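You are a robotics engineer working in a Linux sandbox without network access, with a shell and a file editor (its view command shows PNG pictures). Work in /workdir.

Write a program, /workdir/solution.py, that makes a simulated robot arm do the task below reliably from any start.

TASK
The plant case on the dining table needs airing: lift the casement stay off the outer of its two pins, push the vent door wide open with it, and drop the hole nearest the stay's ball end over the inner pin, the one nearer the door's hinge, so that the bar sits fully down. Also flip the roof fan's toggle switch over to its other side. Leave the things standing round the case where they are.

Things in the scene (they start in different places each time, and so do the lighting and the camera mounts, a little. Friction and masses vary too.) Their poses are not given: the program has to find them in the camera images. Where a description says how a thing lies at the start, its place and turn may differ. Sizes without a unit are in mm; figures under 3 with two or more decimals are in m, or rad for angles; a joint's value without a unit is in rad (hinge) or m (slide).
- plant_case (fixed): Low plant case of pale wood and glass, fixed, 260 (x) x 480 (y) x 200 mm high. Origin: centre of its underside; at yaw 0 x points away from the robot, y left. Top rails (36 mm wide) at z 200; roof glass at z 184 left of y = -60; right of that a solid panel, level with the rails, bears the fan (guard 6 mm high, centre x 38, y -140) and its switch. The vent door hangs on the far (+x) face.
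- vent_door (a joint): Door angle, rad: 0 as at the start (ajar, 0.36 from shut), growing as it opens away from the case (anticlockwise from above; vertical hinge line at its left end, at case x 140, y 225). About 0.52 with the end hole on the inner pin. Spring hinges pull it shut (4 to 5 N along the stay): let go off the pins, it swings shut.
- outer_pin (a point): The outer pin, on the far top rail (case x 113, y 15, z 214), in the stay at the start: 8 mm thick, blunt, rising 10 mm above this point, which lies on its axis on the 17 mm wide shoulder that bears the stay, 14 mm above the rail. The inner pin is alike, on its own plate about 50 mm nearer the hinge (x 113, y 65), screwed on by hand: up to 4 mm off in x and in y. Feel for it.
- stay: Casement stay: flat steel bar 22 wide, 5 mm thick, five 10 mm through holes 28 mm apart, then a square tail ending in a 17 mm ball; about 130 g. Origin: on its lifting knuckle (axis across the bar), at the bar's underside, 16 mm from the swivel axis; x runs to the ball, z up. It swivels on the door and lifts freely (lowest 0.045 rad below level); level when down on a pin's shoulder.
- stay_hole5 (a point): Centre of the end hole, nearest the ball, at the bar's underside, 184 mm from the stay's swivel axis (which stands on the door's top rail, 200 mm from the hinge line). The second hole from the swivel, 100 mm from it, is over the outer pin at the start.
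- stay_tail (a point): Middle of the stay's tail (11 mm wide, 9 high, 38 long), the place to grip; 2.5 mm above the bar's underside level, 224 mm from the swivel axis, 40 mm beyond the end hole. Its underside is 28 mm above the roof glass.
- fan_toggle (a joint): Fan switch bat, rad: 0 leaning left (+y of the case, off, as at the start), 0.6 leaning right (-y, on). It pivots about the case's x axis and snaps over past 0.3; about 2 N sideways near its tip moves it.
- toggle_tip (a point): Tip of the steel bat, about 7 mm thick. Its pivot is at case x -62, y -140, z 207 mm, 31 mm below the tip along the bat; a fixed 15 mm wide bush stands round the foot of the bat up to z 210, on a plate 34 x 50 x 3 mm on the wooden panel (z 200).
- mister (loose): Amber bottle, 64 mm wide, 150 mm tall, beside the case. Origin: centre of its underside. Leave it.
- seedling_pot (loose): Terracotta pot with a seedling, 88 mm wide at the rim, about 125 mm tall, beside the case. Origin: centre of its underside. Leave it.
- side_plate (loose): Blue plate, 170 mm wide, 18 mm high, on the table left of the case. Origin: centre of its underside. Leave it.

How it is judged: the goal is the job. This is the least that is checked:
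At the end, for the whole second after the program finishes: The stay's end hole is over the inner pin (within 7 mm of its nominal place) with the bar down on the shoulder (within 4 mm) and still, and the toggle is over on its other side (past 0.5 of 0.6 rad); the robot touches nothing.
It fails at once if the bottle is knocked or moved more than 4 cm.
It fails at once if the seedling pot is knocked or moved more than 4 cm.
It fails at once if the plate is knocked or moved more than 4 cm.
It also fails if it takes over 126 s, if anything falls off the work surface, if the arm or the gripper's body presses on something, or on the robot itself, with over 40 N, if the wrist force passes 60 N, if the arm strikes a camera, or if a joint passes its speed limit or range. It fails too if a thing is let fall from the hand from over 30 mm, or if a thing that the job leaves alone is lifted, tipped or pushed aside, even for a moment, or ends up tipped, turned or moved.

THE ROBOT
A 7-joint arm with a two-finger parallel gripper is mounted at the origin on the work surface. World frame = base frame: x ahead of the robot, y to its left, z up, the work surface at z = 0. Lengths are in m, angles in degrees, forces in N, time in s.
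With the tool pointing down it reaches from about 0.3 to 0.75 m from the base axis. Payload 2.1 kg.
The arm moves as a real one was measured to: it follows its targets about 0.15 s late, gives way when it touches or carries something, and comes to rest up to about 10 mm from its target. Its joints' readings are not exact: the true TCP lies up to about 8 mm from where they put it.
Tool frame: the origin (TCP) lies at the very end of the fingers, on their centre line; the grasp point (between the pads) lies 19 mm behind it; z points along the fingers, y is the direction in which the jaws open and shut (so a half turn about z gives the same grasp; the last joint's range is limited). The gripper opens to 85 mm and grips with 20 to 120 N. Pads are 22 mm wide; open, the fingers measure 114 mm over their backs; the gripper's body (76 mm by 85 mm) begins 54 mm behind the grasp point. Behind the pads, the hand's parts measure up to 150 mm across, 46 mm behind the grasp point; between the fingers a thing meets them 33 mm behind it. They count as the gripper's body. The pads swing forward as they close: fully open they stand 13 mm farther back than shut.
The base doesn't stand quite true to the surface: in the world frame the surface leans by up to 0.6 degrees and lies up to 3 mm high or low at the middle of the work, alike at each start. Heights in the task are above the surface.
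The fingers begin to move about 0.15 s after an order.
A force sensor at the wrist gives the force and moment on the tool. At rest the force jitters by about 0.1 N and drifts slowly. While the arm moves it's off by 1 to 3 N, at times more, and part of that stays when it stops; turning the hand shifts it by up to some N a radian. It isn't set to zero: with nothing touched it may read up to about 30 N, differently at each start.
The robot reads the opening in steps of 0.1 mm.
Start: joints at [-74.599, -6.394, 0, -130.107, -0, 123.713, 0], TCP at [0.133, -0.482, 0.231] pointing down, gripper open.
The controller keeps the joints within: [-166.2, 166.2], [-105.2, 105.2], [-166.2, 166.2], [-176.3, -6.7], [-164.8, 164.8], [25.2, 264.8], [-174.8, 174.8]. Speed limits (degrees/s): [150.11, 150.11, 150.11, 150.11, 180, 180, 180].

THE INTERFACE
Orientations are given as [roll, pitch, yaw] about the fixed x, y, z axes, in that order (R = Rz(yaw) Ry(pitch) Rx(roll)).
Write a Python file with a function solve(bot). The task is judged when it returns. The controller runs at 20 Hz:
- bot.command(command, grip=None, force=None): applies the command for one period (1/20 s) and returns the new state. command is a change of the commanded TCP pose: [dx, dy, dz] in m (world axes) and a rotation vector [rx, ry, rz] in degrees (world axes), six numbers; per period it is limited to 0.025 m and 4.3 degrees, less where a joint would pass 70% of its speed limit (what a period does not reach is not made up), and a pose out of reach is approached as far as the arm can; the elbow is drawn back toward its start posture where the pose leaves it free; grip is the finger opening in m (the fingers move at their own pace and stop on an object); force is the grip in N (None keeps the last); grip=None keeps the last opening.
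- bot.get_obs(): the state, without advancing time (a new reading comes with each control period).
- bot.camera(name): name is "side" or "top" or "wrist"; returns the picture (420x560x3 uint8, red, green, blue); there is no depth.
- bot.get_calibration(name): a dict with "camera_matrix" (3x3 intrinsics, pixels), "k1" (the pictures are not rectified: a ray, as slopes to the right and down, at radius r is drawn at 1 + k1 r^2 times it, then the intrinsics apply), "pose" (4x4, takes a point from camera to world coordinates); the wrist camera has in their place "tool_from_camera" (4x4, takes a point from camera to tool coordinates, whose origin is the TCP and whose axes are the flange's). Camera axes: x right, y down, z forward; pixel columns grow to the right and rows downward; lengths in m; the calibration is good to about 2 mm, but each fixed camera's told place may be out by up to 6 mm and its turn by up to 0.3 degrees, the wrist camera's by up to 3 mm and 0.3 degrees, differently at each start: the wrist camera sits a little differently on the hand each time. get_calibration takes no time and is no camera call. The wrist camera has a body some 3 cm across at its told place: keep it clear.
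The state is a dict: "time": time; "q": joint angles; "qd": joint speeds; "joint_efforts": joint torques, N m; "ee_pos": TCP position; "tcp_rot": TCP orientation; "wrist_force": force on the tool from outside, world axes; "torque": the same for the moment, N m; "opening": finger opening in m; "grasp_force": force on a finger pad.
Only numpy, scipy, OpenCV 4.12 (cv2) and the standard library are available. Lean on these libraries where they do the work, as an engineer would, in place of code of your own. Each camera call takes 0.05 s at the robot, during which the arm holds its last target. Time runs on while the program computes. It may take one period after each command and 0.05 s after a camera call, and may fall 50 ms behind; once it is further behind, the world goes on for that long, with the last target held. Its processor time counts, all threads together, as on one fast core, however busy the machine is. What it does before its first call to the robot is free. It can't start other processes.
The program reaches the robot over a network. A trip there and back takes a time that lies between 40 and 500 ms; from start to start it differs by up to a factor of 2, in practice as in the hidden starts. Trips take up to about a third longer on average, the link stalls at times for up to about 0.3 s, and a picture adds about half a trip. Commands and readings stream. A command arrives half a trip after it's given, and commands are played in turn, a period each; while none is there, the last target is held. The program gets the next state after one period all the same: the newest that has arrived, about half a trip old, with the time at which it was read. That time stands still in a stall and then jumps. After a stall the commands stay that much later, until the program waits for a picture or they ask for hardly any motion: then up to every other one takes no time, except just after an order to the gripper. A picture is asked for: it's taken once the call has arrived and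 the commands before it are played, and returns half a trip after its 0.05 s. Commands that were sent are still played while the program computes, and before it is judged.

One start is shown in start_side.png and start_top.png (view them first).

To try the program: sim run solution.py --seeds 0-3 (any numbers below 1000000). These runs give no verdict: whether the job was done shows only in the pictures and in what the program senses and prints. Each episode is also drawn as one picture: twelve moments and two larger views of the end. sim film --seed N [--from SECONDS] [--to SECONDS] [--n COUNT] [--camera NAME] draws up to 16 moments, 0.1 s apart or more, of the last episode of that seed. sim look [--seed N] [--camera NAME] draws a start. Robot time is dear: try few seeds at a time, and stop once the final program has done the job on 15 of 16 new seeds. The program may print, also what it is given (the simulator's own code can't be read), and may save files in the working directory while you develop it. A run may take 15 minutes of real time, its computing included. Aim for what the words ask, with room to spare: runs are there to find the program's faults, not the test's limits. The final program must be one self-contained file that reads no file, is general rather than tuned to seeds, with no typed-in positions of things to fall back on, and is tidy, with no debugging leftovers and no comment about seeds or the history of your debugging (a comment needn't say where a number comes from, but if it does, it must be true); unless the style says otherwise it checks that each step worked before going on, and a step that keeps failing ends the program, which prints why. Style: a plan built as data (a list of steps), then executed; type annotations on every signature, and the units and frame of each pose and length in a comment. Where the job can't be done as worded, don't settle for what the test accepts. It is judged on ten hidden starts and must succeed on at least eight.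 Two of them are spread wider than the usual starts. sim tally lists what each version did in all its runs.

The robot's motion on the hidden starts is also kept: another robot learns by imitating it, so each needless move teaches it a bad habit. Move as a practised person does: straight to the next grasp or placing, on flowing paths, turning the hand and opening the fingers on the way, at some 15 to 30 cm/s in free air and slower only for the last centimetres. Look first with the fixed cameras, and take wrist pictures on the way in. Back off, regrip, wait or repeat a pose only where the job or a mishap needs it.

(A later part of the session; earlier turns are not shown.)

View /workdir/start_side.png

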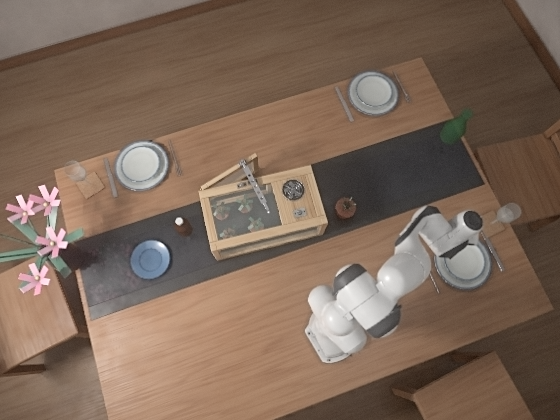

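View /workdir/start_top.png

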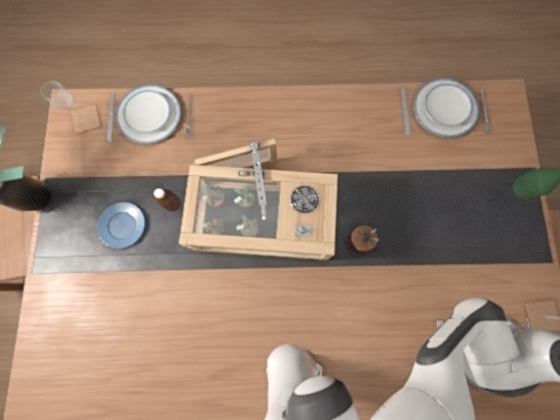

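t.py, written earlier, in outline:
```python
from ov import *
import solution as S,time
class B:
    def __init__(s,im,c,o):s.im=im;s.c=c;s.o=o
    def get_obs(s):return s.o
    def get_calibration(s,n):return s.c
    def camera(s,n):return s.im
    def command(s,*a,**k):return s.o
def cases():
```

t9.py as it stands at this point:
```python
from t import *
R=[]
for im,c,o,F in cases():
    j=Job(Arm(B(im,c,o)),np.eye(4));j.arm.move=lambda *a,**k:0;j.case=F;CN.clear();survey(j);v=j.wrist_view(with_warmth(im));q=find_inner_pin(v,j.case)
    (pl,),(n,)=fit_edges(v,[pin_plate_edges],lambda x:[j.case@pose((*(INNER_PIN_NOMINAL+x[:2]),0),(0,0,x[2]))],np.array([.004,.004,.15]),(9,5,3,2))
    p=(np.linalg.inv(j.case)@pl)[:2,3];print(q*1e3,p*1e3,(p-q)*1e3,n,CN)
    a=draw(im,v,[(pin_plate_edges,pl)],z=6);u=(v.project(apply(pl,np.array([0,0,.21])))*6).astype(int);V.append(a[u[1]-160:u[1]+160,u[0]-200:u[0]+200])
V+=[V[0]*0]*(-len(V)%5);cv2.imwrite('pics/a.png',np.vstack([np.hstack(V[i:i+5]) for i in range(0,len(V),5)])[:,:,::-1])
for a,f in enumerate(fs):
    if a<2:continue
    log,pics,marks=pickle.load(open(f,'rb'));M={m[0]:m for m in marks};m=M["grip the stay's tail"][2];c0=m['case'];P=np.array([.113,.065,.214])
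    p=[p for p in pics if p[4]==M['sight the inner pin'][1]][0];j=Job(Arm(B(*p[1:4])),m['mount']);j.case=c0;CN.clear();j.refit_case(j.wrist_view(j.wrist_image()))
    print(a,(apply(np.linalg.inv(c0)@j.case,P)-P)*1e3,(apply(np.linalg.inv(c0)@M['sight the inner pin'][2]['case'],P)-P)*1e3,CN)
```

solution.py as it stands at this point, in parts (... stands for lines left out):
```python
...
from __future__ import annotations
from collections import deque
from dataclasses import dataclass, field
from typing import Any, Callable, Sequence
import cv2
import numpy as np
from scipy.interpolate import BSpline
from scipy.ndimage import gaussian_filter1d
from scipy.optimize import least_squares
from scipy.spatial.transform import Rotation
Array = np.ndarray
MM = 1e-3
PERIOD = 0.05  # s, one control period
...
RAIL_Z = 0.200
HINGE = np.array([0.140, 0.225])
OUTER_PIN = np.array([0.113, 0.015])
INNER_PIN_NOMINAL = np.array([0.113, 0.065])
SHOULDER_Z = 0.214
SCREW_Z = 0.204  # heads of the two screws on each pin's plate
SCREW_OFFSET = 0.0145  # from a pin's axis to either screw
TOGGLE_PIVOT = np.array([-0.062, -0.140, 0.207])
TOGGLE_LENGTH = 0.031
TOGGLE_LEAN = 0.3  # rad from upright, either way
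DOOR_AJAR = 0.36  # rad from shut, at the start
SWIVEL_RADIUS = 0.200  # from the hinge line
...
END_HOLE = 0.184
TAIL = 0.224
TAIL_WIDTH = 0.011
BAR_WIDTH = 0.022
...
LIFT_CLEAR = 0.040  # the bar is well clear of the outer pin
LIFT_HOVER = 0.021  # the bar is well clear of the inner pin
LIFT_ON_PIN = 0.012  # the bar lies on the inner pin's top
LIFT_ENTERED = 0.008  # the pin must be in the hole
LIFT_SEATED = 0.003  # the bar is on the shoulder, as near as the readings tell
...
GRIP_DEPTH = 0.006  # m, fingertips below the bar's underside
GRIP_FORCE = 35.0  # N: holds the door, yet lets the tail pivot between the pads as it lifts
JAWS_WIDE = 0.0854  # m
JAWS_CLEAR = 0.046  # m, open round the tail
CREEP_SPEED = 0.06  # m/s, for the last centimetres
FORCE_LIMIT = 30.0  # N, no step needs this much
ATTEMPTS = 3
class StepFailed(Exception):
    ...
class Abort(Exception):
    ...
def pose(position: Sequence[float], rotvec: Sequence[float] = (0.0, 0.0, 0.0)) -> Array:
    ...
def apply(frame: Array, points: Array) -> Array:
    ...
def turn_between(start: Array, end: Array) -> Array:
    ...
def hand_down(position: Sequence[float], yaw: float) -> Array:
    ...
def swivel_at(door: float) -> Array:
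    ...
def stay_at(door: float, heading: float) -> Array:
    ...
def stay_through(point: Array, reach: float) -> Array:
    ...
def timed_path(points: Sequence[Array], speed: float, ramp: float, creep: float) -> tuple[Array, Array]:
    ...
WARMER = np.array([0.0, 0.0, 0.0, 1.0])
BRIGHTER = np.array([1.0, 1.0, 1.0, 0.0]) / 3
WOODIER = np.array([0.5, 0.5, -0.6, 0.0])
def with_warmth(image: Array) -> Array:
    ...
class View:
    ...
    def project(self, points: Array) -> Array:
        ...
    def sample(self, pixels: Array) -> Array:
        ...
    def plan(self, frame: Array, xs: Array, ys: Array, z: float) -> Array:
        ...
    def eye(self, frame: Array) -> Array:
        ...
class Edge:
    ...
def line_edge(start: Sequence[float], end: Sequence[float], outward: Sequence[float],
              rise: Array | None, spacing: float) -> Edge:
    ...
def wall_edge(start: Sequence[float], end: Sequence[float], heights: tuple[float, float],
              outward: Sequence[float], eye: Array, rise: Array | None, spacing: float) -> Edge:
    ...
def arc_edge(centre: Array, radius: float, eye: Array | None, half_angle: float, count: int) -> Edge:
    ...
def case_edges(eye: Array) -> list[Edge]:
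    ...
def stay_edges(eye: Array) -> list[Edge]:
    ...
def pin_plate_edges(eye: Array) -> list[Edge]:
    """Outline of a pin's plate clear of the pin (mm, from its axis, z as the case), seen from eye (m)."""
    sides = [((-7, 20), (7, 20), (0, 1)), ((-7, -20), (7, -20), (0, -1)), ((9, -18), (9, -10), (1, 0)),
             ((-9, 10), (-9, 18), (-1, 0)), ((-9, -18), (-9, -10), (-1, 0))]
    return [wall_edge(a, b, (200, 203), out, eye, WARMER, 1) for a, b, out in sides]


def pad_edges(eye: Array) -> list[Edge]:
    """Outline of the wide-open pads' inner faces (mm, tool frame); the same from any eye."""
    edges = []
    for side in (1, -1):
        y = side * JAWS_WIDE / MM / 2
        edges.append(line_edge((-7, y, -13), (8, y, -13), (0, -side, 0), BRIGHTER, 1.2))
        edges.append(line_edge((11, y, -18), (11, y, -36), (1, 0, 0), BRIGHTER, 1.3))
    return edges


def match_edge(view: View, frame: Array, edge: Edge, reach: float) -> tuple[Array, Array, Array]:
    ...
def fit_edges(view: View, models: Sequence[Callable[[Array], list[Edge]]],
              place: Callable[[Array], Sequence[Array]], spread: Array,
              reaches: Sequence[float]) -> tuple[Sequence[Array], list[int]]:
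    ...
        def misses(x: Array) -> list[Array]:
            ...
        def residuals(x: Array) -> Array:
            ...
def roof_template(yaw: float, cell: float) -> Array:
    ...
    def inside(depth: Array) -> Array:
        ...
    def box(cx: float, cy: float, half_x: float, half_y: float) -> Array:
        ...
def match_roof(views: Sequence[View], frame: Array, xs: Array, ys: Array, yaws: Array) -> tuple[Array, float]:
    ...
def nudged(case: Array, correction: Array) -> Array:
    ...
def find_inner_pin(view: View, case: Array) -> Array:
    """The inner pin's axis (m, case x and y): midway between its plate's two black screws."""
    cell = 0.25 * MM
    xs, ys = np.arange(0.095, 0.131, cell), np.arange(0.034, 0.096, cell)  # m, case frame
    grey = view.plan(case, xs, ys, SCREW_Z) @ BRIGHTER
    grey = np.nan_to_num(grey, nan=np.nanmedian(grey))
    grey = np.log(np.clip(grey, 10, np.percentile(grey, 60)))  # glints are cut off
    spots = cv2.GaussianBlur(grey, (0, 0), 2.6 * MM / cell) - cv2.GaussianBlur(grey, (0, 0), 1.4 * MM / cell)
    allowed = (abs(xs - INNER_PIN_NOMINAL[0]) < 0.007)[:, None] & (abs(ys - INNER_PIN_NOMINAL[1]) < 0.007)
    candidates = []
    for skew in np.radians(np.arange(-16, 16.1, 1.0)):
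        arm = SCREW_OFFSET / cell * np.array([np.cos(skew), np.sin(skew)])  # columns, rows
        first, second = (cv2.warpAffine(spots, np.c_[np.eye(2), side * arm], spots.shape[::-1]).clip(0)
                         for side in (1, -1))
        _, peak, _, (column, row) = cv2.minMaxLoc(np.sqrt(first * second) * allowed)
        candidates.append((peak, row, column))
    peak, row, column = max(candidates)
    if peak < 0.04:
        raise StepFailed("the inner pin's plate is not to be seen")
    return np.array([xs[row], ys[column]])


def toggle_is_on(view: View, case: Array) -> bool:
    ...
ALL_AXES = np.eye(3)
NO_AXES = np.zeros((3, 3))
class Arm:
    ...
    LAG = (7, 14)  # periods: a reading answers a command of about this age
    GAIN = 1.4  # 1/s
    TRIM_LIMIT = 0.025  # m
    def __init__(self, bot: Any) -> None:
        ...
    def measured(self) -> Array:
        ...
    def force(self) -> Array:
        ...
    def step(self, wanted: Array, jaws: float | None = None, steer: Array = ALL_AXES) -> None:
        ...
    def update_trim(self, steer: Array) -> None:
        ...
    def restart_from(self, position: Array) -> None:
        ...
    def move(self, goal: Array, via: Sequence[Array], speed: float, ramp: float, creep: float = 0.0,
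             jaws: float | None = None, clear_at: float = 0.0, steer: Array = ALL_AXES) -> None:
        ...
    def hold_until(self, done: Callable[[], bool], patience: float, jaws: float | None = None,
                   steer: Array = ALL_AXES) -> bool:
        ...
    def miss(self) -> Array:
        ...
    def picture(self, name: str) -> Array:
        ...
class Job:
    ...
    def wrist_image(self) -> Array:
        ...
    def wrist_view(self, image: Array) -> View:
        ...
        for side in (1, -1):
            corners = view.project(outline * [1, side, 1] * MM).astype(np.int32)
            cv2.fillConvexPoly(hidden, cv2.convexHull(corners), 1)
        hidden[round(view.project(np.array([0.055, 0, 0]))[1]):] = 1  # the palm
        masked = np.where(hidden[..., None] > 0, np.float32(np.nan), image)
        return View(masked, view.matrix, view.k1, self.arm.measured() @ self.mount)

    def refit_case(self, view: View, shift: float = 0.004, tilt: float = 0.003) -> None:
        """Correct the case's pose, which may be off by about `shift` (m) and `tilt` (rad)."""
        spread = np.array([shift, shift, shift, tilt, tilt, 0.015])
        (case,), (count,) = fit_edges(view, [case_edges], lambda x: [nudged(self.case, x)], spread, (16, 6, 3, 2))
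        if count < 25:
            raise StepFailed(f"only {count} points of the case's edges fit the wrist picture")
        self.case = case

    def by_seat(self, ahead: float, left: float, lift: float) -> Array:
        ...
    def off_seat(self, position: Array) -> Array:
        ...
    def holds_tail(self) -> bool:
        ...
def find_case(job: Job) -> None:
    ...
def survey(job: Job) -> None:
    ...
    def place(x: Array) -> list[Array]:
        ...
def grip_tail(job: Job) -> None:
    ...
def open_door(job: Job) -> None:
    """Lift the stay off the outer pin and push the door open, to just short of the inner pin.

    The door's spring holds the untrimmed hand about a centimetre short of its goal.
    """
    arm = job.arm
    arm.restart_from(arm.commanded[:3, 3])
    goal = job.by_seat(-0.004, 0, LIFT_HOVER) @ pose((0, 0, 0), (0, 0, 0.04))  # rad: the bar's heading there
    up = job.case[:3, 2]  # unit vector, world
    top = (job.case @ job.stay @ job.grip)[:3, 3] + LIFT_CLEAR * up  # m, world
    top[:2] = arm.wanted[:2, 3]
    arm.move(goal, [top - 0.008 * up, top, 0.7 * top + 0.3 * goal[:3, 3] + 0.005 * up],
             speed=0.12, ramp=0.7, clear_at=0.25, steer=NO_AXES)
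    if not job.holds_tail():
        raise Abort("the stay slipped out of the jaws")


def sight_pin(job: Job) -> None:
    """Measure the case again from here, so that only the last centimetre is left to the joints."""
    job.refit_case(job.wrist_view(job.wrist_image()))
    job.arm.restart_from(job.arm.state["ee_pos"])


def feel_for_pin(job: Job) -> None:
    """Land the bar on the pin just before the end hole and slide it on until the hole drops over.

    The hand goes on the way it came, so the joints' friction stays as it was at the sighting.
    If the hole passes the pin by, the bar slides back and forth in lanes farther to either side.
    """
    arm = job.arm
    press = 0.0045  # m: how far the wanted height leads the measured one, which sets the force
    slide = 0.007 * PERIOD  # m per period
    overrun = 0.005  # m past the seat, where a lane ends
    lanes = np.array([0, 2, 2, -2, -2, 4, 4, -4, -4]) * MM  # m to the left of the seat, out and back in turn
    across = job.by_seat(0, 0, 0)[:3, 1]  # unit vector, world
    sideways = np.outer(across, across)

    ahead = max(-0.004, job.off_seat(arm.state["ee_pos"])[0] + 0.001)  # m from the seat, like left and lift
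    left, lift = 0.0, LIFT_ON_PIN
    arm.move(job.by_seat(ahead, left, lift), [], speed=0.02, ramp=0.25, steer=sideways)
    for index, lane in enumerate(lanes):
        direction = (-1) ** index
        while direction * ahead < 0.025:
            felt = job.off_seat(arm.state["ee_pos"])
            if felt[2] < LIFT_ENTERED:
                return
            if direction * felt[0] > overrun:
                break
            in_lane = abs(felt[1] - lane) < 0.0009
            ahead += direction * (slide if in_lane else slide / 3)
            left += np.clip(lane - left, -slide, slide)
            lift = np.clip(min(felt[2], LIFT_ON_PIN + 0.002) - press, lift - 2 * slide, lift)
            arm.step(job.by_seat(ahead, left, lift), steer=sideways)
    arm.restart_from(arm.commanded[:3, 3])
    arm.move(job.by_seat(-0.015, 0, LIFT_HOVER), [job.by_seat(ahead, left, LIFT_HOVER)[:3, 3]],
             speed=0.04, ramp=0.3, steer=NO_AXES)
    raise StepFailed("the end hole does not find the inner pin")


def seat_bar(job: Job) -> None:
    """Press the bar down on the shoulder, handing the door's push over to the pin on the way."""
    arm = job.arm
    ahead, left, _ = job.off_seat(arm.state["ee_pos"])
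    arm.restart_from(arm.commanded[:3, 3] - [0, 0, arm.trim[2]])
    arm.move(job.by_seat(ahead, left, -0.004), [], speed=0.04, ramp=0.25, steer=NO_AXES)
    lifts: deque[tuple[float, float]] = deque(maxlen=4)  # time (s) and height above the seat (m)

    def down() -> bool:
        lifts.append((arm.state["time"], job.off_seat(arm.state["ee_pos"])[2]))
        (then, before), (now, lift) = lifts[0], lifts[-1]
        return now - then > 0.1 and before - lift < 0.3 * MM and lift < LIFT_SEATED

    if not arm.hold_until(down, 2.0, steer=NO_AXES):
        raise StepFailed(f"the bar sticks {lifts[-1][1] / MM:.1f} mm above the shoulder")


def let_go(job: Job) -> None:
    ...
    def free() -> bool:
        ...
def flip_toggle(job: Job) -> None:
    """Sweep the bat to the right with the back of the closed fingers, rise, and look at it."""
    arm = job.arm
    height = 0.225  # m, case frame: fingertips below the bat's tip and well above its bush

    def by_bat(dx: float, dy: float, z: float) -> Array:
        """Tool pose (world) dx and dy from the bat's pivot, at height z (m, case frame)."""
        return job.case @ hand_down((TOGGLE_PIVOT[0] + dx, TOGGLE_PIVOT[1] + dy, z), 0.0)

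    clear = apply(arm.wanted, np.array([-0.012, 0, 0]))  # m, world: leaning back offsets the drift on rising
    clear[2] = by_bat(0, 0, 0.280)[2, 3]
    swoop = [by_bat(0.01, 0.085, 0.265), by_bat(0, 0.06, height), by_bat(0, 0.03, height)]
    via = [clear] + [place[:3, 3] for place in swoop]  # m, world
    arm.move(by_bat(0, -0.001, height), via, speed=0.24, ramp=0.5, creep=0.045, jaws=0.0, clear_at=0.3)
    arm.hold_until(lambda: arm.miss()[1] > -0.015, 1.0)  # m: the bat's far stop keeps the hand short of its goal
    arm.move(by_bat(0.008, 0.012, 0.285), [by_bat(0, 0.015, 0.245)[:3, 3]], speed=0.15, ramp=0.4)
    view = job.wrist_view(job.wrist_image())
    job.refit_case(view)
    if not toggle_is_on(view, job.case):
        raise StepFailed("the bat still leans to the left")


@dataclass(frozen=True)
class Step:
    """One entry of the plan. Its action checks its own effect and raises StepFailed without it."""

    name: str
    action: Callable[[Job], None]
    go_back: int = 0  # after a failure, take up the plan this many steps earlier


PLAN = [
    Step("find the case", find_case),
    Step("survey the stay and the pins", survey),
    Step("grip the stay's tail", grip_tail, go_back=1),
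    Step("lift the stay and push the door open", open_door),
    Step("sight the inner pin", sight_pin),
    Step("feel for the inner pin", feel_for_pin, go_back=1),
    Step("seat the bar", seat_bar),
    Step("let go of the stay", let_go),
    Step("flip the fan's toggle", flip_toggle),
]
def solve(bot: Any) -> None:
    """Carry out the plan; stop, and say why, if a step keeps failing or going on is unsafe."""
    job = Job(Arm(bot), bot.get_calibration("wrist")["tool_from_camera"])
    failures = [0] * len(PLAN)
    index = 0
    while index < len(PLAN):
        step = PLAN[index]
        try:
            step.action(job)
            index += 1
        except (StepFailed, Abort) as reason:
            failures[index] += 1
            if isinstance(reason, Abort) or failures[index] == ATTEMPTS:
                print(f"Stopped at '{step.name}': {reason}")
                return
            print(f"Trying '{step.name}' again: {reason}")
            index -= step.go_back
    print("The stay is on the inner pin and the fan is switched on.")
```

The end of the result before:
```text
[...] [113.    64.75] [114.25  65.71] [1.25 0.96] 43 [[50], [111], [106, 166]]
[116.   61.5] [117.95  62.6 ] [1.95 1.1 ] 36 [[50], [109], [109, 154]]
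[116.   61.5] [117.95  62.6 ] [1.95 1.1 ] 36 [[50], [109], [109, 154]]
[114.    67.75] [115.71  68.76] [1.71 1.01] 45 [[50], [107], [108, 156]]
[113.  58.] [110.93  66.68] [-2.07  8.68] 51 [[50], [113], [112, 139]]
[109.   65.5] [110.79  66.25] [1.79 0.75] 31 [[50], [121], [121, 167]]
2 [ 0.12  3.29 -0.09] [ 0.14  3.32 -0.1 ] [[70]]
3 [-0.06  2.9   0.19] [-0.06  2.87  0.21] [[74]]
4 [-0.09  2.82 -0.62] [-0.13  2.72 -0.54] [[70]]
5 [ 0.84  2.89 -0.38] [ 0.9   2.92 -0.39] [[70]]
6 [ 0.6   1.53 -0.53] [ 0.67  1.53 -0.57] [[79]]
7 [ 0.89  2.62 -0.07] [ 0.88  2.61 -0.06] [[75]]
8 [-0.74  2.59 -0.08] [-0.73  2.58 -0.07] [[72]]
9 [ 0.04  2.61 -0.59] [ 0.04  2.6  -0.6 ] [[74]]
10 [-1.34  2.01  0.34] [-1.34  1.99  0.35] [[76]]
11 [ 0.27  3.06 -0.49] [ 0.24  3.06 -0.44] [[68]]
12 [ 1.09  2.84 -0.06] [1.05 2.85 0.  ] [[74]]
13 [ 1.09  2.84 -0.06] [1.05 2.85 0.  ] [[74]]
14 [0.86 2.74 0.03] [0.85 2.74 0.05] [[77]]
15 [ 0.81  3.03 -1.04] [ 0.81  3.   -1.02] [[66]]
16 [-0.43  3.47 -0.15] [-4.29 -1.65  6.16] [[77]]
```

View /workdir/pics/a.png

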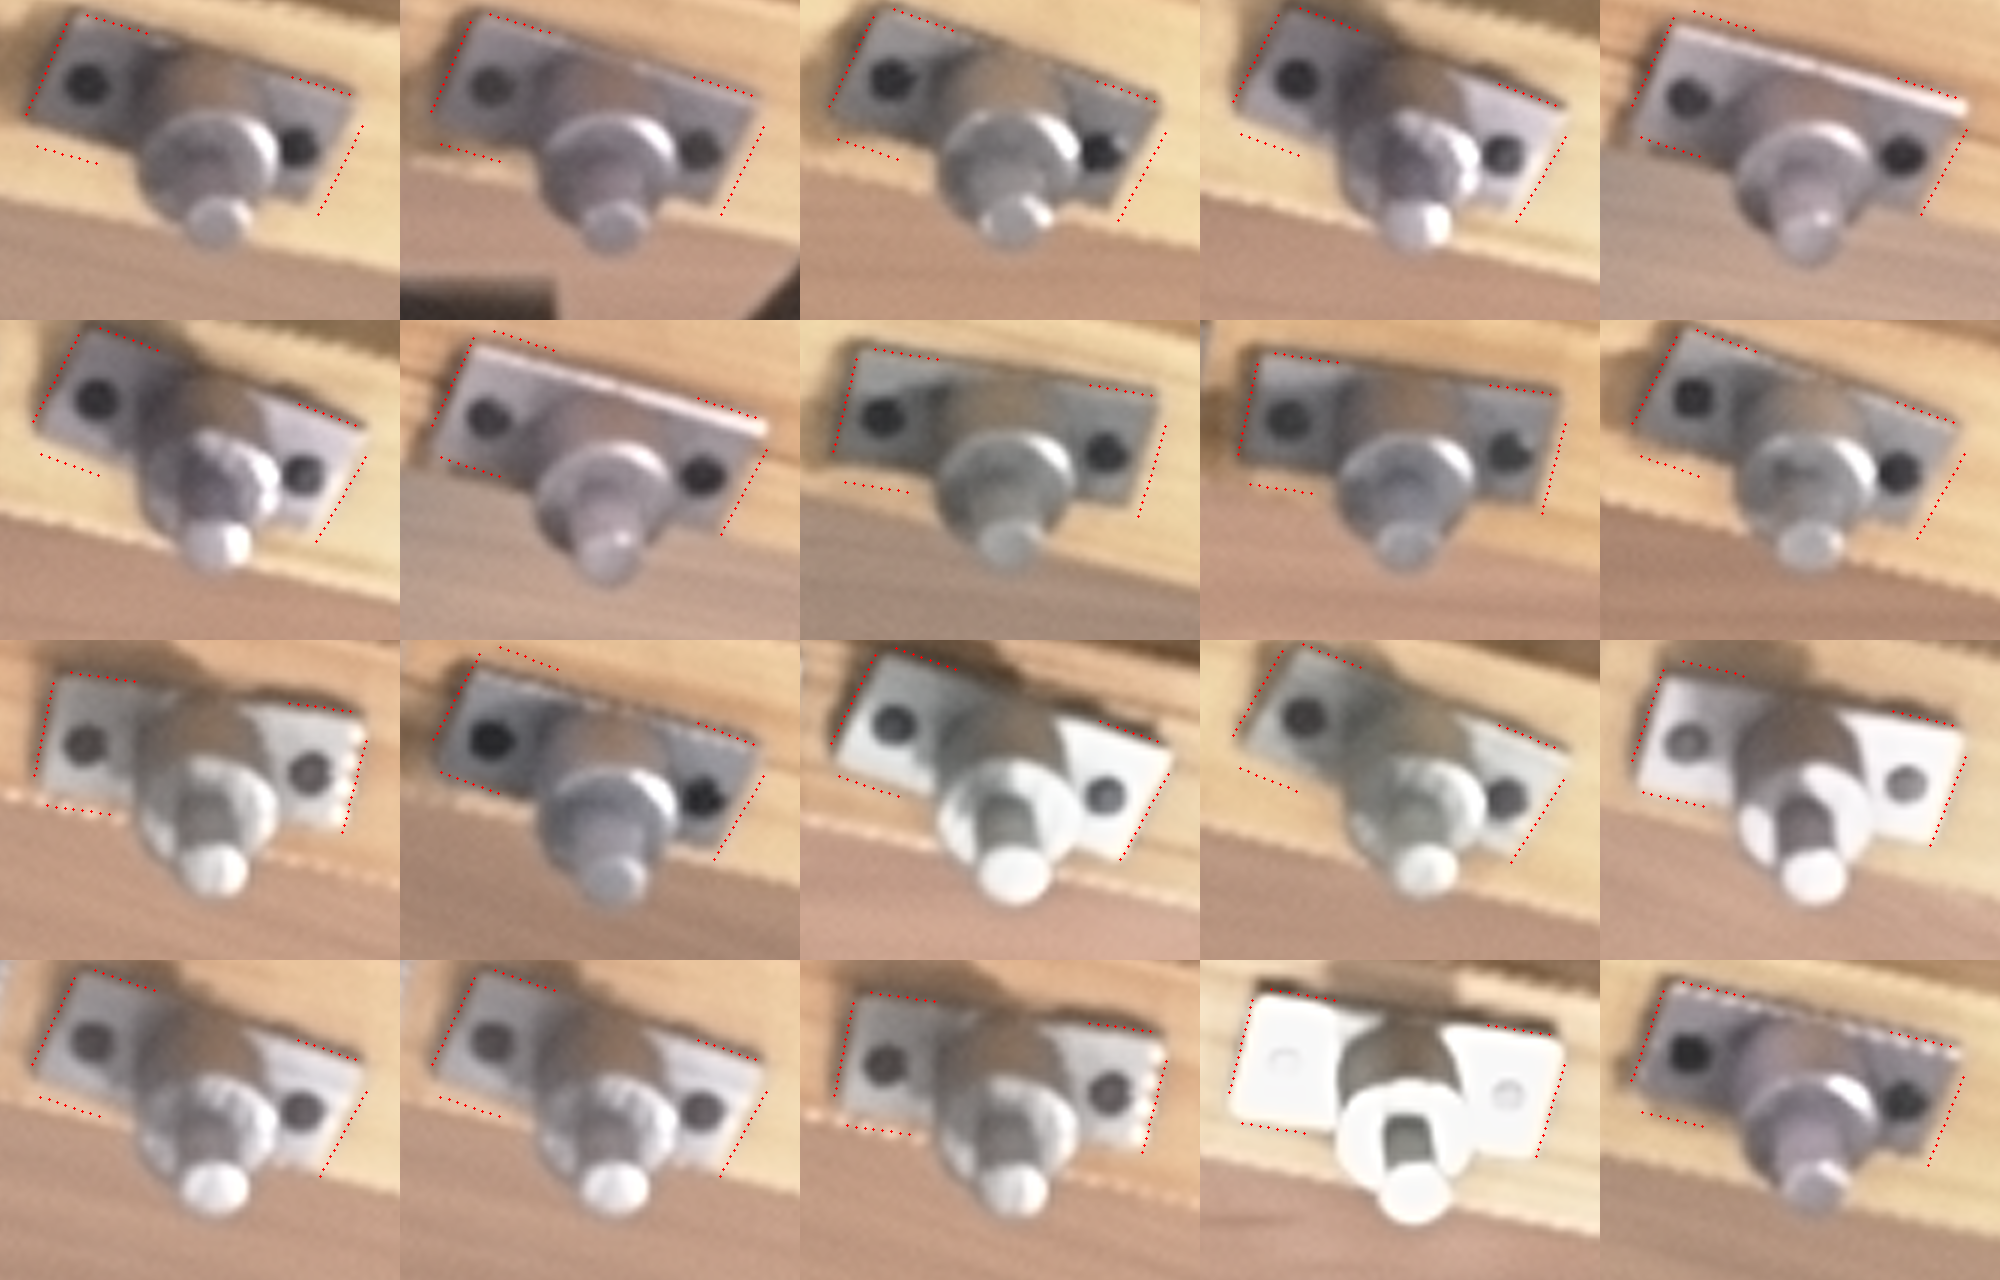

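```bash
cd /workdir; python3 - <<'E'
s=open('/workdir/solution.py').read()
def rep(a,b,n=1):
    global s
    assert s.count(a)>=1,a
    s=s.replace(a,b)
def between(a,b,new):
    global s
    i=s.index(a);j=s.index(b,i) if b else len(s);s=s[:i]+new+s[j:]
between("    sides = [((-7, 20)","def pad_edges","""    x, y = 8.0, 19.3
    sides = [((-6, y), (6, y), (0, 1)), ((-6, -y), (6, -y), (0, -1)), ((x, -17), (x, -10), (1, 0)),
             ((-x, 10), (-x, 17), (-1, 0)), ((-x, -17), (-x, -10), (-1, 0))]
    return [wall_edge(a, b, (201, 204), out, eye, WARMER, 1) for a, b, out in sides]


""")
between('''    """The inner pin's axis (m, case x and y): midway''',"    cell = 0.25 * MM",'''    """The inner pin's axis (m, case x and y), from its plate's outline and, if they show, its screws."""
    def place(x: Array) -> list[Array]:
        """World pose of the plate, shifted (m) from its nominal place and turned (rad)."""
        return [case @ pose((*(INNER_PIN_NOMINAL + x[:2]), 0), (0, 0, x[2]))]

    (plate,), (count,) = fit_edges(view, [pin_plate_edges], place, np.array([0.004, 0.004, 0.15]), (9, 5, 3, 2))
    middle = (np.linalg.inv(case) @ plate)[:2, 3]  # m, case frame
    if count < 15 or abs(middle - INNER_PIN_NOMINAL).max() > 0.007:
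        raise StepFailed("the inner pin's plate is not to be seen")
    between = between_screws(view, case, middle)
    return middle if between is None else between


def between_screws(view: View, case: Array, middle: Array) -> Array | None:
    """Midpoint of two black screws about a plate's middle (m, case x and y); None if glare hides them."""
''')
rep("xs, ys = np.arange(0.095, 0.131, cell), np.arange(0.034, 0.096, cell)","xs, ys = middle[0] + np.arange(-0.016, 0.016, cell), middle[1] + np.arange(-0.028, 0.028, cell)")
rep("(abs(xs - INNER_PIN_NOMINAL[0]) < 0.007)[:, None] & (abs(ys - INNER_PIN_NOMINAL[1]) < 0.007)","np.hypot(xs[:, None] - middle[0], ys - middle[1]) < 0.0025")
rep("""    if peak < 0.04:
        raise StepFailed("the inner pin's plate is not to be seen")
    return np.array([xs[row], ys[column]])""","    return np.array([xs[row], ys[column]]) if peak > 0.1 else None")
rep('''    job.refit_case(job.wrist_view(job.wrist_image()))
    job.arm.restart_from''','''    before = job.case
    job.refit_case(job.wrist_view(job.wrist_image()), shift=0.003, reach=12)
    if abs(job.case[2, 3] - before[2, 3]) > 0.003:
        job.case = before
        raise StepFailed("this picture and the last disagree about the case's height")
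    job.arm.restart_from''')
rep("shift: float = 0.004, tilt: float = 0.003) -> None:","shift: float = 0.004, tilt: float = 0.003, reach: float = 16) -> None:")
rep("which may be off by about `shift` (m) and `tilt` (rad).","off by about `shift` (m) and `tilt` (rad), at most `reach` pixels.")
rep("""        (case,), (count,) = fit_edges(view, [case_edges], lambda x: [nudged(self.case, x)], spread, (16, 6, 3, 2))""","""        (case,), (count,) = fit_edges(view, [case_edges], lambda x: [nudged(self.case, x)], spread,
                                      (reach, 6, 3, 2))""")
rep('''    arm.restart_from(arm.commanded[:3, 3])
    arm.move(job.by_seat(-0.015, 0, LIFT_HOVER), [job.by_seat(ahead, left, LIFT_HOVER)[:3, 3]],
             speed=0.04, ramp=0.3, steer=NO_AXES)
''','    back_off_pin(job)\n')
rep('''def feel_for_pin''','''def back_off_pin(job: Job) -> None:
    """After a failed try, lift the bar off the inner pin and draw it back for another."""
    arm = job.arm
    ahead, left, _ = job.off_seat(arm.state["ee_pos"])
    arm.restart_from(arm.commanded[:3, 3])
    arm.move(job.by_seat(-0.015, 0, LIFT_HOVER), [job.by_seat(ahead, left, LIFT_HOVER + 0.005)[:3, 3]],
             speed=0.04, ramp=0.3, steer=NO_AXES)


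def feel_for_pin''')
rep('''        raise StepFailed(f"the bar sticks''','''        back_off_pin(job)
        raise StepFailed(f"the bar sticks''')
rep('Step("seat the bar", seat_bar)','Step("seat the bar", seat_bar, go_back=2)')
open('/workdir/solution.py','w').write(s)
E
cat > t9.py <<'E'
from t import *
bs=S.between_screws;O=[]
def spy(v,c,m):
    r=bs(v,c,m);O.append((m,r));return r
S.between_screws=spy
for im,c,o,F in cases():
    j=Job(Arm(B(im,c,o)),np.eye(4));j.arm.move=lambda *a,**k:0;j.case=F;CN.clear();survey(j);m,r=O[-1];print(m*1e3,None if r is None else (r*1e3,(m-r)*1e3),CN)
rng=np.random.default_rng(0)
for a,f in enumerate(fs):
    if a<2:continue
    log,pics,marks=pickle.load(open(f,'rb'));M={m[0]:m for m in marks};m=M["grip the stay's tail"][2];c0=m['case'];P=np.array([.113,.065,.214]);R=[]
    p=[p for p in pics if p[4]==M['sight the inner pin'][1]][0];j=Job(Arm(B(*p[1:4])),m['mount'])
    for k in range(8):
        j.case=c0@pose(rng.normal(size=3)*[.0012,.0012,.0006]*(k>0));sight_pin(j);R.append((apply(np.linalg.inv(c0)@j.case,P)-P)*1e3)
    print(a,R[0],np.ptp(R,axis=0))
E
python3 t9.py; awk 'length>120' solution.py
```

```text
[109.75  64.33] (array([109.25,  64.08]), array([0.5 , 0.25])) [[50], [98], [99, 160], [29]]
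[113.47  63.8 ] (array([113.47,  63.55]), array([-0.  ,  0.25])) [[49], [117], [123, 145], [30]]
[113.92  66.69] (array([113.67,  66.19]), array([0.25, 0.5 ])) [[50], [107], [107, 161], [28]]
[108.89  63.89] (array([108.64,  63.14]), array([0.25, 0.75])) [[49], [109], [107, 161], [38]]
[116.39  65.69] (array([117.14,  65.94]), array([-0.75, -0.25])) [[50], [110], [111, 154], [43]]
[108.89  63.89] (array([108.64,  63.14]), array([0.25, 0.75])) [[49], [109], [107, 161], [38]]
[116.39  65.69] (array([117.14,  65.94]), array([-0.75, -0.25])) [[50], [110], [111, 154], [43]]
[111.34  66.8 ] (array([110.84,  67.05]), array([ 0.5 , -0.25])) [[50], [97], [96, 167], [27]]
[112.37  61.26] (array([112.87,  61.51]), array([-0.5 , -0.25])) [[50], [119], [116, 149], [32]]
[109.9   68.05] (array([109.4,  67.8]), array([0.5 , 0.25])) [[50], [112], [109, 168], [31]]
[113.97  68.18] (array([113.97,  67.93]), array([-0.  ,  0.25])) [[50], [107], [108, 156], [45]]
[115.79  63.5 ] (array([115.79,  63.75]), array([-0.  , -0.25])) [[50], [107], [103, 170], [34]]
[110.81  62.72] (array([110.31,  62.22]), array([0.5, 0.5])) [[50], [116], [114, 174], [44]]
[109.21  68.41] (array([108.96,  67.91]), array([0.25, 0.5 ])) [[50], [115], [114, 161], [40]]
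[113.35  65.47] (array([112.85,  64.72]), array([0.5 , 0.75])) [[50], [111], [106, 166], [45]]
[116.07  62.09] (array([116.07,  61.59]), array([-0. ,  0.5])) [[50], [109], [109, 154], [44]]
[116.07  62.09] (array([116.07,  61.59]), array([-0. ,  0.5])) [[50], [109], [109, 154], [44]]
[113.97  68.18] (array([113.97,  67.93]), array([-0.  ,  0.25])) [[50], [107], [108, 156], [45]]
[109.67  66.32] None [[50], [113], [112, 139], [45]]
[109.11  65.31] (array([109.11,  65.31]), array([-0., -0.])) [[50], [121], [121, 167], [33]]
2 [ 0.13  3.29 -0.1 ] [0.08 0.03 0.05]
3 [-0.07  2.88  0.19] [0.03 0.04 0.03]
4 [-0.1   2.81 -0.61] [0.03 0.04 0.03]
5 [ 0.86  2.87 -0.39] [0.05 0.06 0.02]
6 [ 0.63  1.54 -0.56] [0.08 0.03 0.07]
7 [ 0.89  2.61 -0.07] [0.03 0.03 0.02]
8 [-0.74  2.58 -0.08] [0.02 0.03 0.02]
9 [ 0.04  2.59 -0.59] [0.02 0.04 0.03]
10 [-1.34  1.99  0.33] [0.02 0.03 0.02]
11 [ 0.27  3.04 -0.48] [0.05 0.06 0.07]
12 [ 1.08  2.84 -0.06] [0.02 0.04 0.03]
13 [ 1.08  2.84 -0.06] [0.03 0.03 0.03]
14 [0.87 2.73 0.03] [0.04 0.03 0.04]
15 [ 0.81  3.01 -1.05] [0.02 0.03 0.03]
16 [-0.46  3.47 -0.13] [0.04 0.02 0.04]
```

```bash
cd /workdir; sim run solution.py --seeds 209-210 | tee re.log | grep -v -E "drawn|printed"; if [ $(grep -c "The stay is on" re.log) = 2 ]; then (sim run solution.py --seeds 300-307; sim run solution.py --seeds 308-315) > final.log; grep -v -E "drawn|printed" final.log; python3 - <<'E'
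import re,cv2,numpy as np
f=re.findall(r'picture: (\S+)',open('/workdir/final.log').read()+open('/workdir/re.log').read());T=[]
for p in f:
    im=cv2.imread(p)[675:];a=np.hstack([im[90:450,150:600],im[50:410,720:1100]]);cv2.putText(a,p[-7:-4],(5,20),0,.7,(0,0,255),2);T.append(a)
for k,(a,b) in enumerate(((0,8),(8,18))):cv2.imwrite('/workdir/pics/f%d.png'%k,np.vstack([np.hstack(T[i:i+2]) for i in range(a,b,2)]))
E
fi; sim tally | tail -2
```

```text
seed 209: ran (19.21 s, 0.07 s of it while the program computed)
  peaks (forces smoothed over 0.04 s; joint_speed as a share of its limit): {'wrist_N': 10.98, 'joint_speed': 0.28}
    The stay is on the inner pin and the fan is switched on.
seed 210: ran (18.48 s, 0.08 s of it while the program computed)
  peaks (forces smoothed over 0.04 s; joint_speed as a share of its limit): {'wrist_N': 9.78, 'joint_speed': 0.28}
    The stay is on the inner pin and the fan is switched on.
2 run
seed 300: ran (19.73 s, 0.08 s of it while the program computed)
  peaks (forces smoothed over 0.04 s; joint_speed as a share of its limit): {'wrist_N': 10.15, 'joint_speed': 0.27}
    The stay is on the inner pin and the fan is switched on.
seed 301: ran (18.55 s, 0.09 s of it while the program computed)
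  peaks (forces smoothed over 0.04 s; joint_speed as a share of its limit): {'wrist_N': 10.55, 'joint_speed': 0.21}
    The stay is on the inner pin and the fan is switched on.
seed 302: ran (19.02 s, 0.07 s of it while the program computed)
  peaks (forces smoothed over 0.04 s; joint_speed as a share of its limit): {'wrist_N': 9.63, 'joint_speed': 0.2}
    The stay is on the inner pin and the fan is switched on.
seed 303: ran (18.01 s, 0.09 s of it while the program computed)
  peaks (forces smoothed over 0.04 s; joint_speed as a share of its limit): {'wrist_N': 9.84, 'joint_speed': 0.28}
    The stay is on the inner pin and the fan is switched on.
seed 304: ran (18.89 s, 0.19 s of it while the program computed)
  peaks (forces smoothed over 0.04 s; joint_speed as a share of its limit): {'wrist_N': 10.64, 'joint_speed': 0.27}
    The stay is on the inner pin and the fan is switched on.
seed 305: ran (20.87 s, 0.15 s of it while the program computed)
  peaks (forces smoothed over 0.04 s; joint_speed as a share of its limit): {'wrist_N': 10.23, 'joint_speed': 0.28}
    The stay is on the inner pin and the fan is switched on.
seed 306: ran (20.9 s, 0.14 s of it while the program computed)
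  peaks (forces smoothed over 0.04 s; joint_speed as a share of its limit): {'wrist_N': 11.32, 'joint_speed': 0.18}
    The stay is on the inner pin and the fan is switched on.
seed 307: ran (20.08 s, 0.13 s of it while the program computed)
  peaks (forces smoothed over 0.04 s; joint_speed as a share of its limit): {'wrist_N': 10.3, 'joint_speed': 0.2}
    The stay is on the inner pin and the fan is switched on.
8 run
seed 308: ran (19.12 s, 0.15 s of it while the program computed)
  peaks (forces smoothed over 0.04 s; joint_speed as a share of its limit): {'wrist_N': 10.64, 'joint_speed': 0.21}
    The stay is on the inner pin and the fan is switched on.
seed 309: ran (20.36 s, 0.13 s of it while the program computed)
  peaks (forces smoothed over 0.04 s; joint_speed as a share of its limit): {'wrist_N': 10.59, 'joint_speed': 0.21}
    The stay is on the inner pin and the fan is switched on.
seed 310: ran (21.57 s, 0.12 s of it while the program computed)
  peaks (forces smoothed over 0.04 s; joint_speed as a share of its limit): {'wrist_N': 11.48, 'joint_speed': 0.25}
    The stay is on the inner pin and the fan is switched on.
seed 311: ran (20.44 s, 0.21 s of it while the program computed)
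  peaks (forces smoothed over 0.04 s; joint_speed as a share of its limit): {'wrist_N': 10.37, 'joint_speed': 0.25}
    The stay is on the inner pin and the fan is switched on.
seed 312: ran (18.79 s, 0.11 s of it while the program computed)
  peaks (forces smoothed over 0.04 s; joint_speed as a share of its limit): {'wrist_N': 9.79, 'joint_speed': 0.3}
    The stay is on the inner pin and the fan is switched on.
seed 313: ran (18.42 s, 0.14 s of it while the program computed)
  peaks (forces smoothed over 0.04 s; joint_speed as a share of its limit): {'wrist_N': 10.02, 'joint_speed': 0.28}
    The stay is on the inner pin and the fan is switched on.
seed 314: ran (19.58 s, 0.09 s of it while the program computed)
  peaks (forces smoothed over 0.04 s; joint_speed as a share of its limit): {'wrist_N': 10.04, 'joint_speed': 0.27}
    The stay is on the inner pin and the fan is switched on.
seed 315: ran (18.72 s, 0.15 s of it while the program computed)
  peaks (forces smoothed over 0.04 s; joint_speed as a share of its limit): {'wrist_N': 10.18, 'joint_speed': 0.22}
    The stay is on the inner pin and the fan is switched on.
8 run
version 13, devA.py: 1 runs, on seeds 209; peak wrist force 6 N, highest fall 0 mm, largest shift of a thing to be left alone 0 mm
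version 14, solution.py as it stands: 18 runs, on seeds 209-210,300-315; peak wrist force 12 N, highest fall 0 mm, largest shift of a thing to be left alone 0 mm
```

View /workdir/pics/f0.png

View /workdir/pics/f1.png

```bash
cd /workdir; python3 - <<'E'
import ast,re
s=open('solution.py').read();t=ast.parse(s)
for n in ast.walk(t):
    if isinstance(n,ast.FunctionDef):
        if n.returns is None or any(a.annotation is None and a.arg!='self' for a in n.args.args):print('unannotated',n.name)
for w in set(re.findall(r'^(?:def |class )?([A-Za-z_]+)(?: =|\()',s,re.M)):
    if len(re.findall(r'\b'+w+r'\b',s))<2:print('unused',w)
print(len(s.splitlines()),re.findall(r'seed|open\(|pickle',s))
E
mkdir -p dev && mv d dev*.py probe*.py fit*.py vis*.py t*.py v.py ov*.py an.py pl.py kin.py lib.py wrap.txt sol_v12.py *.log dev/; ls; sim tally | tail -1
```

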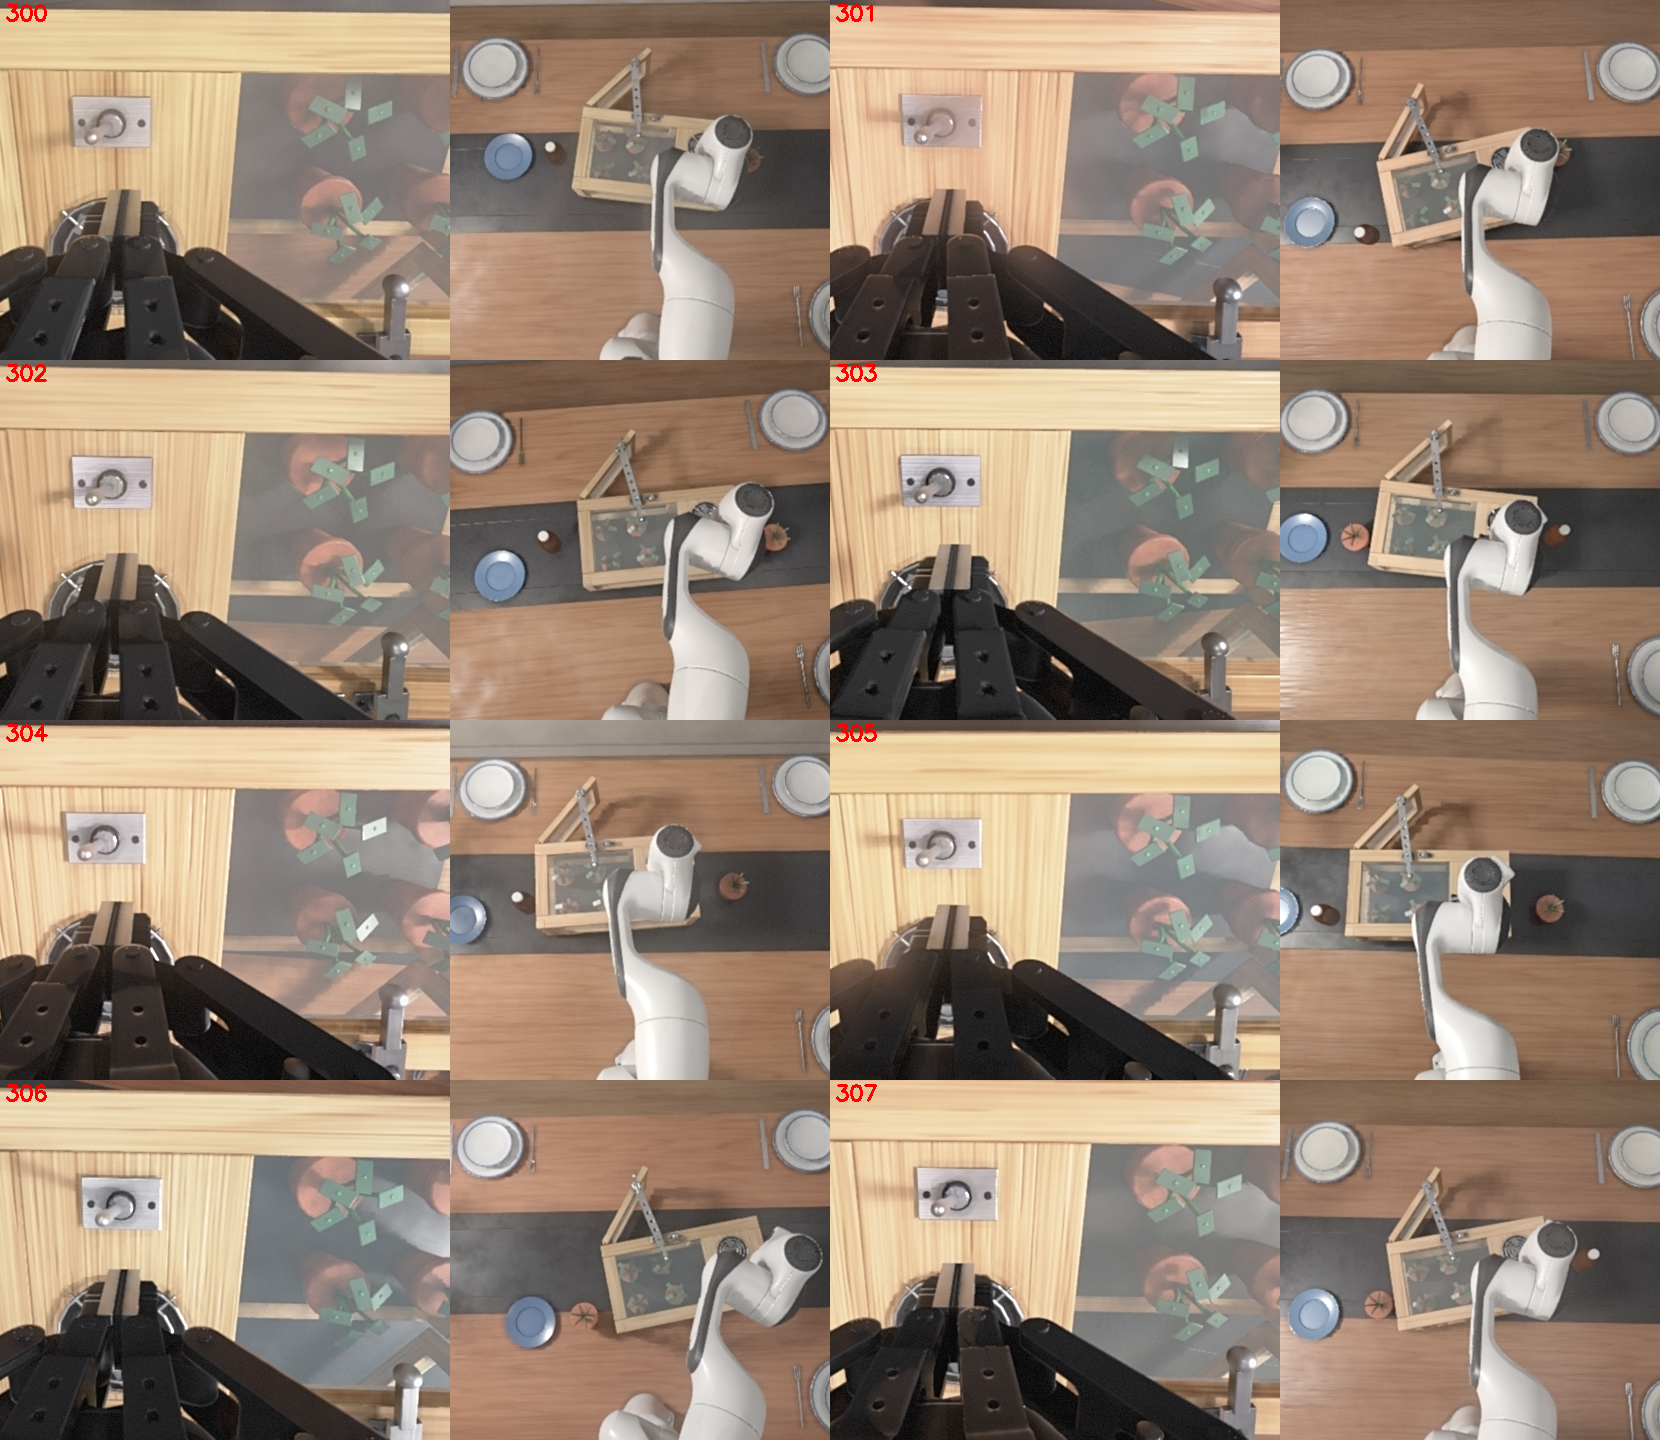

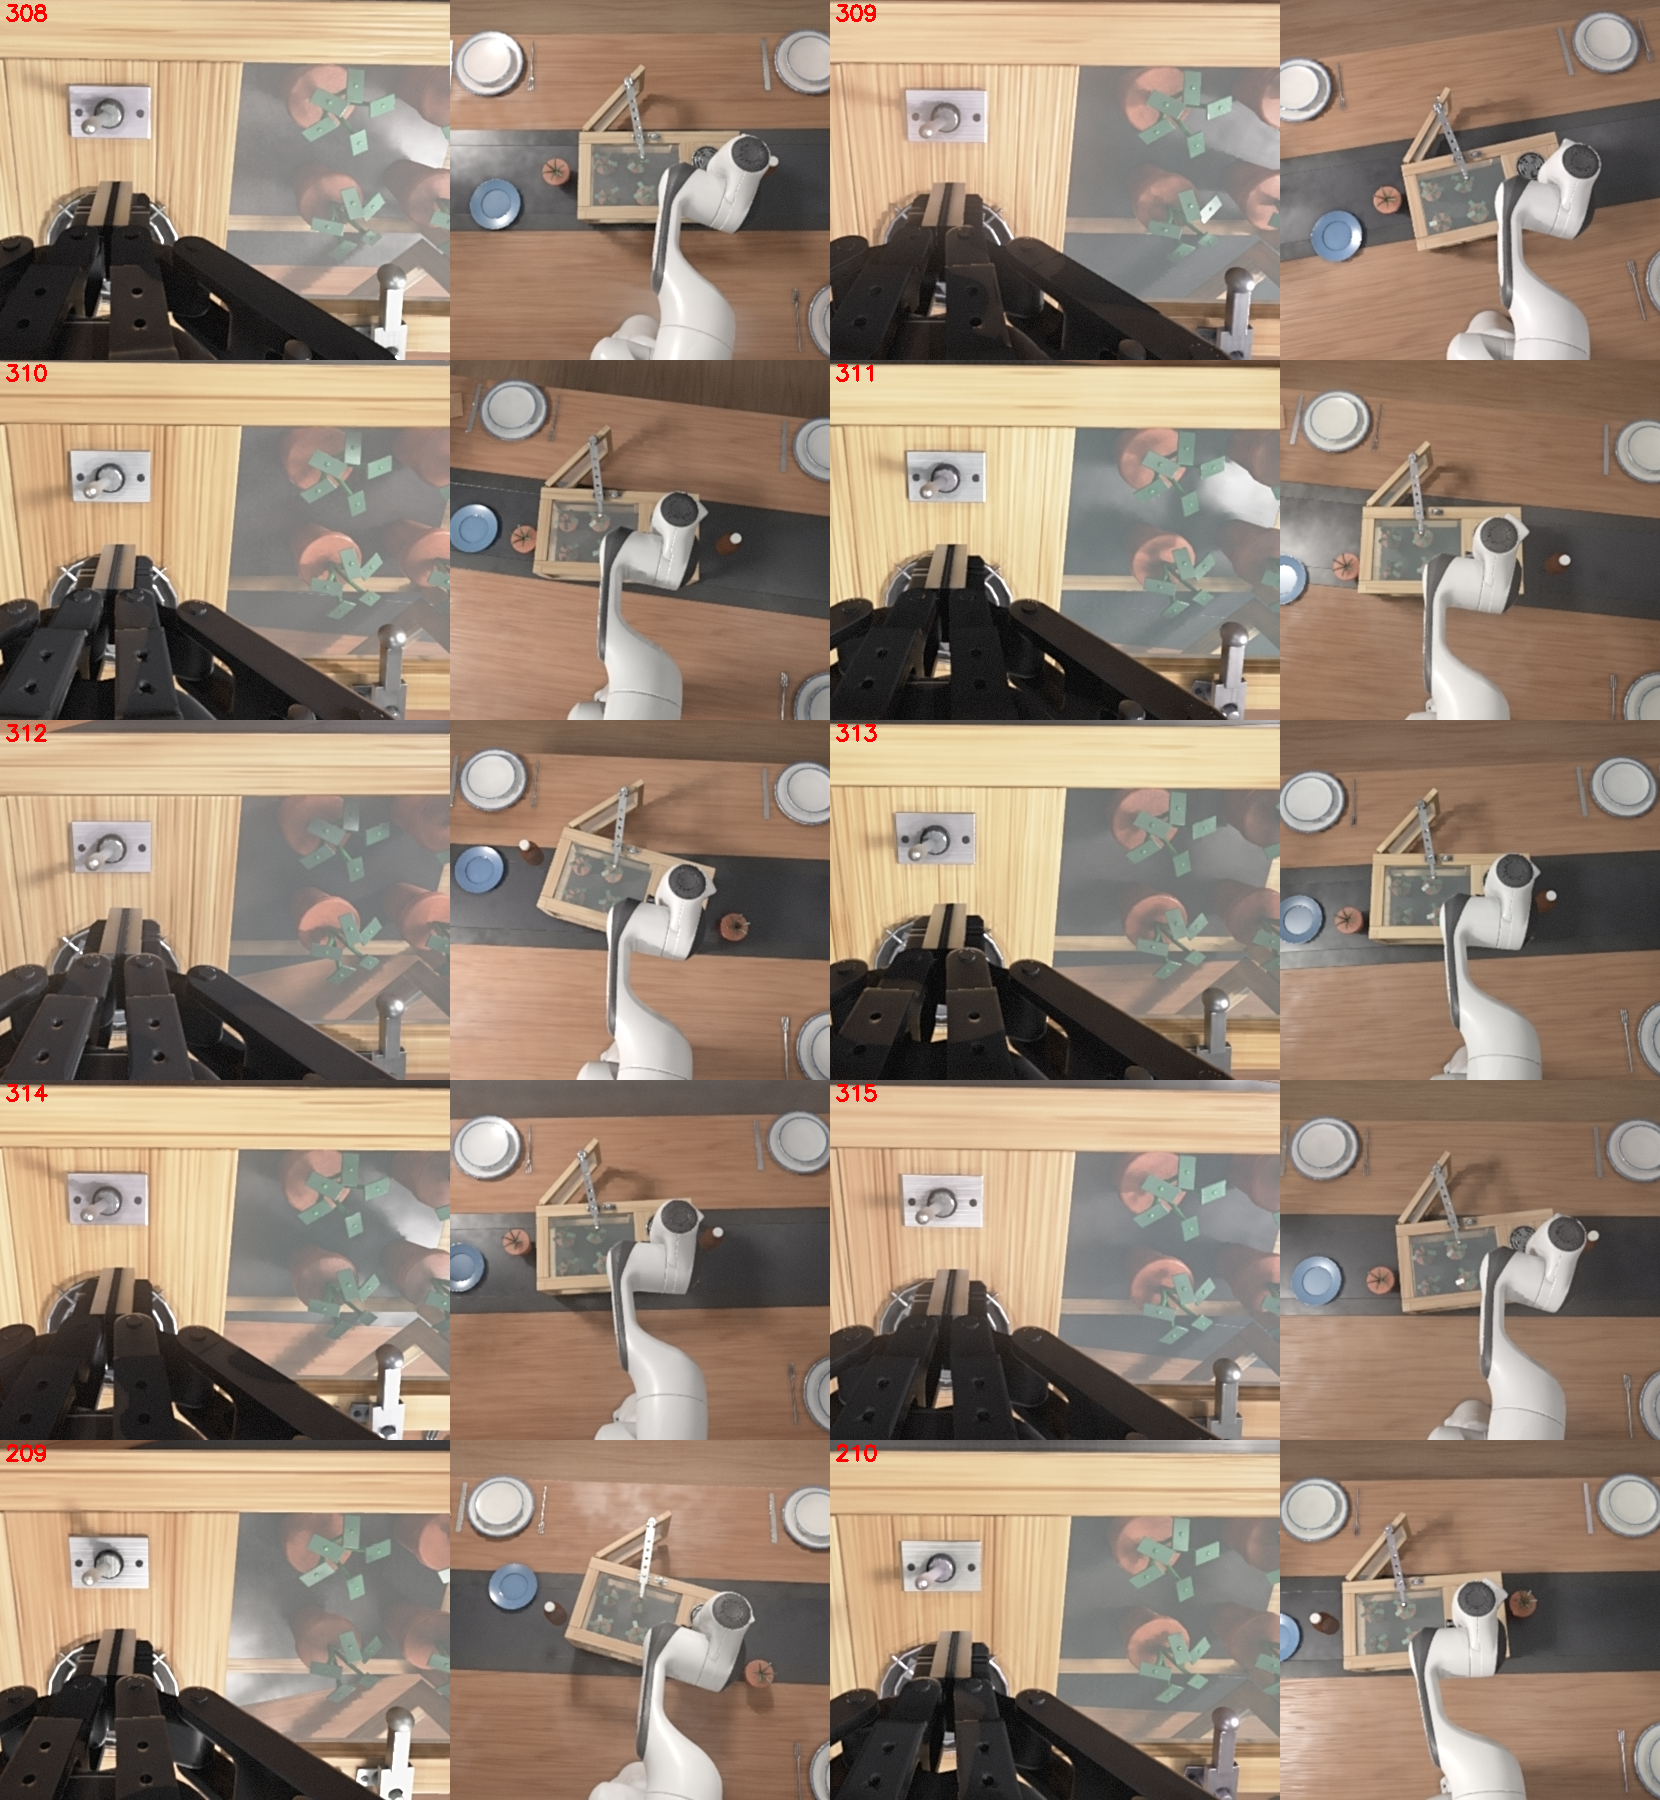

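```text
781 []
dev
pics
solution.py
start_side.png
start_top.png
version 14, solution.py as it stands: 18 runs, on seeds 209-210,300-315; peak wrist force 12 N, highest fall 0 mm, largest shift of a thing to be left alone 0 mm
```

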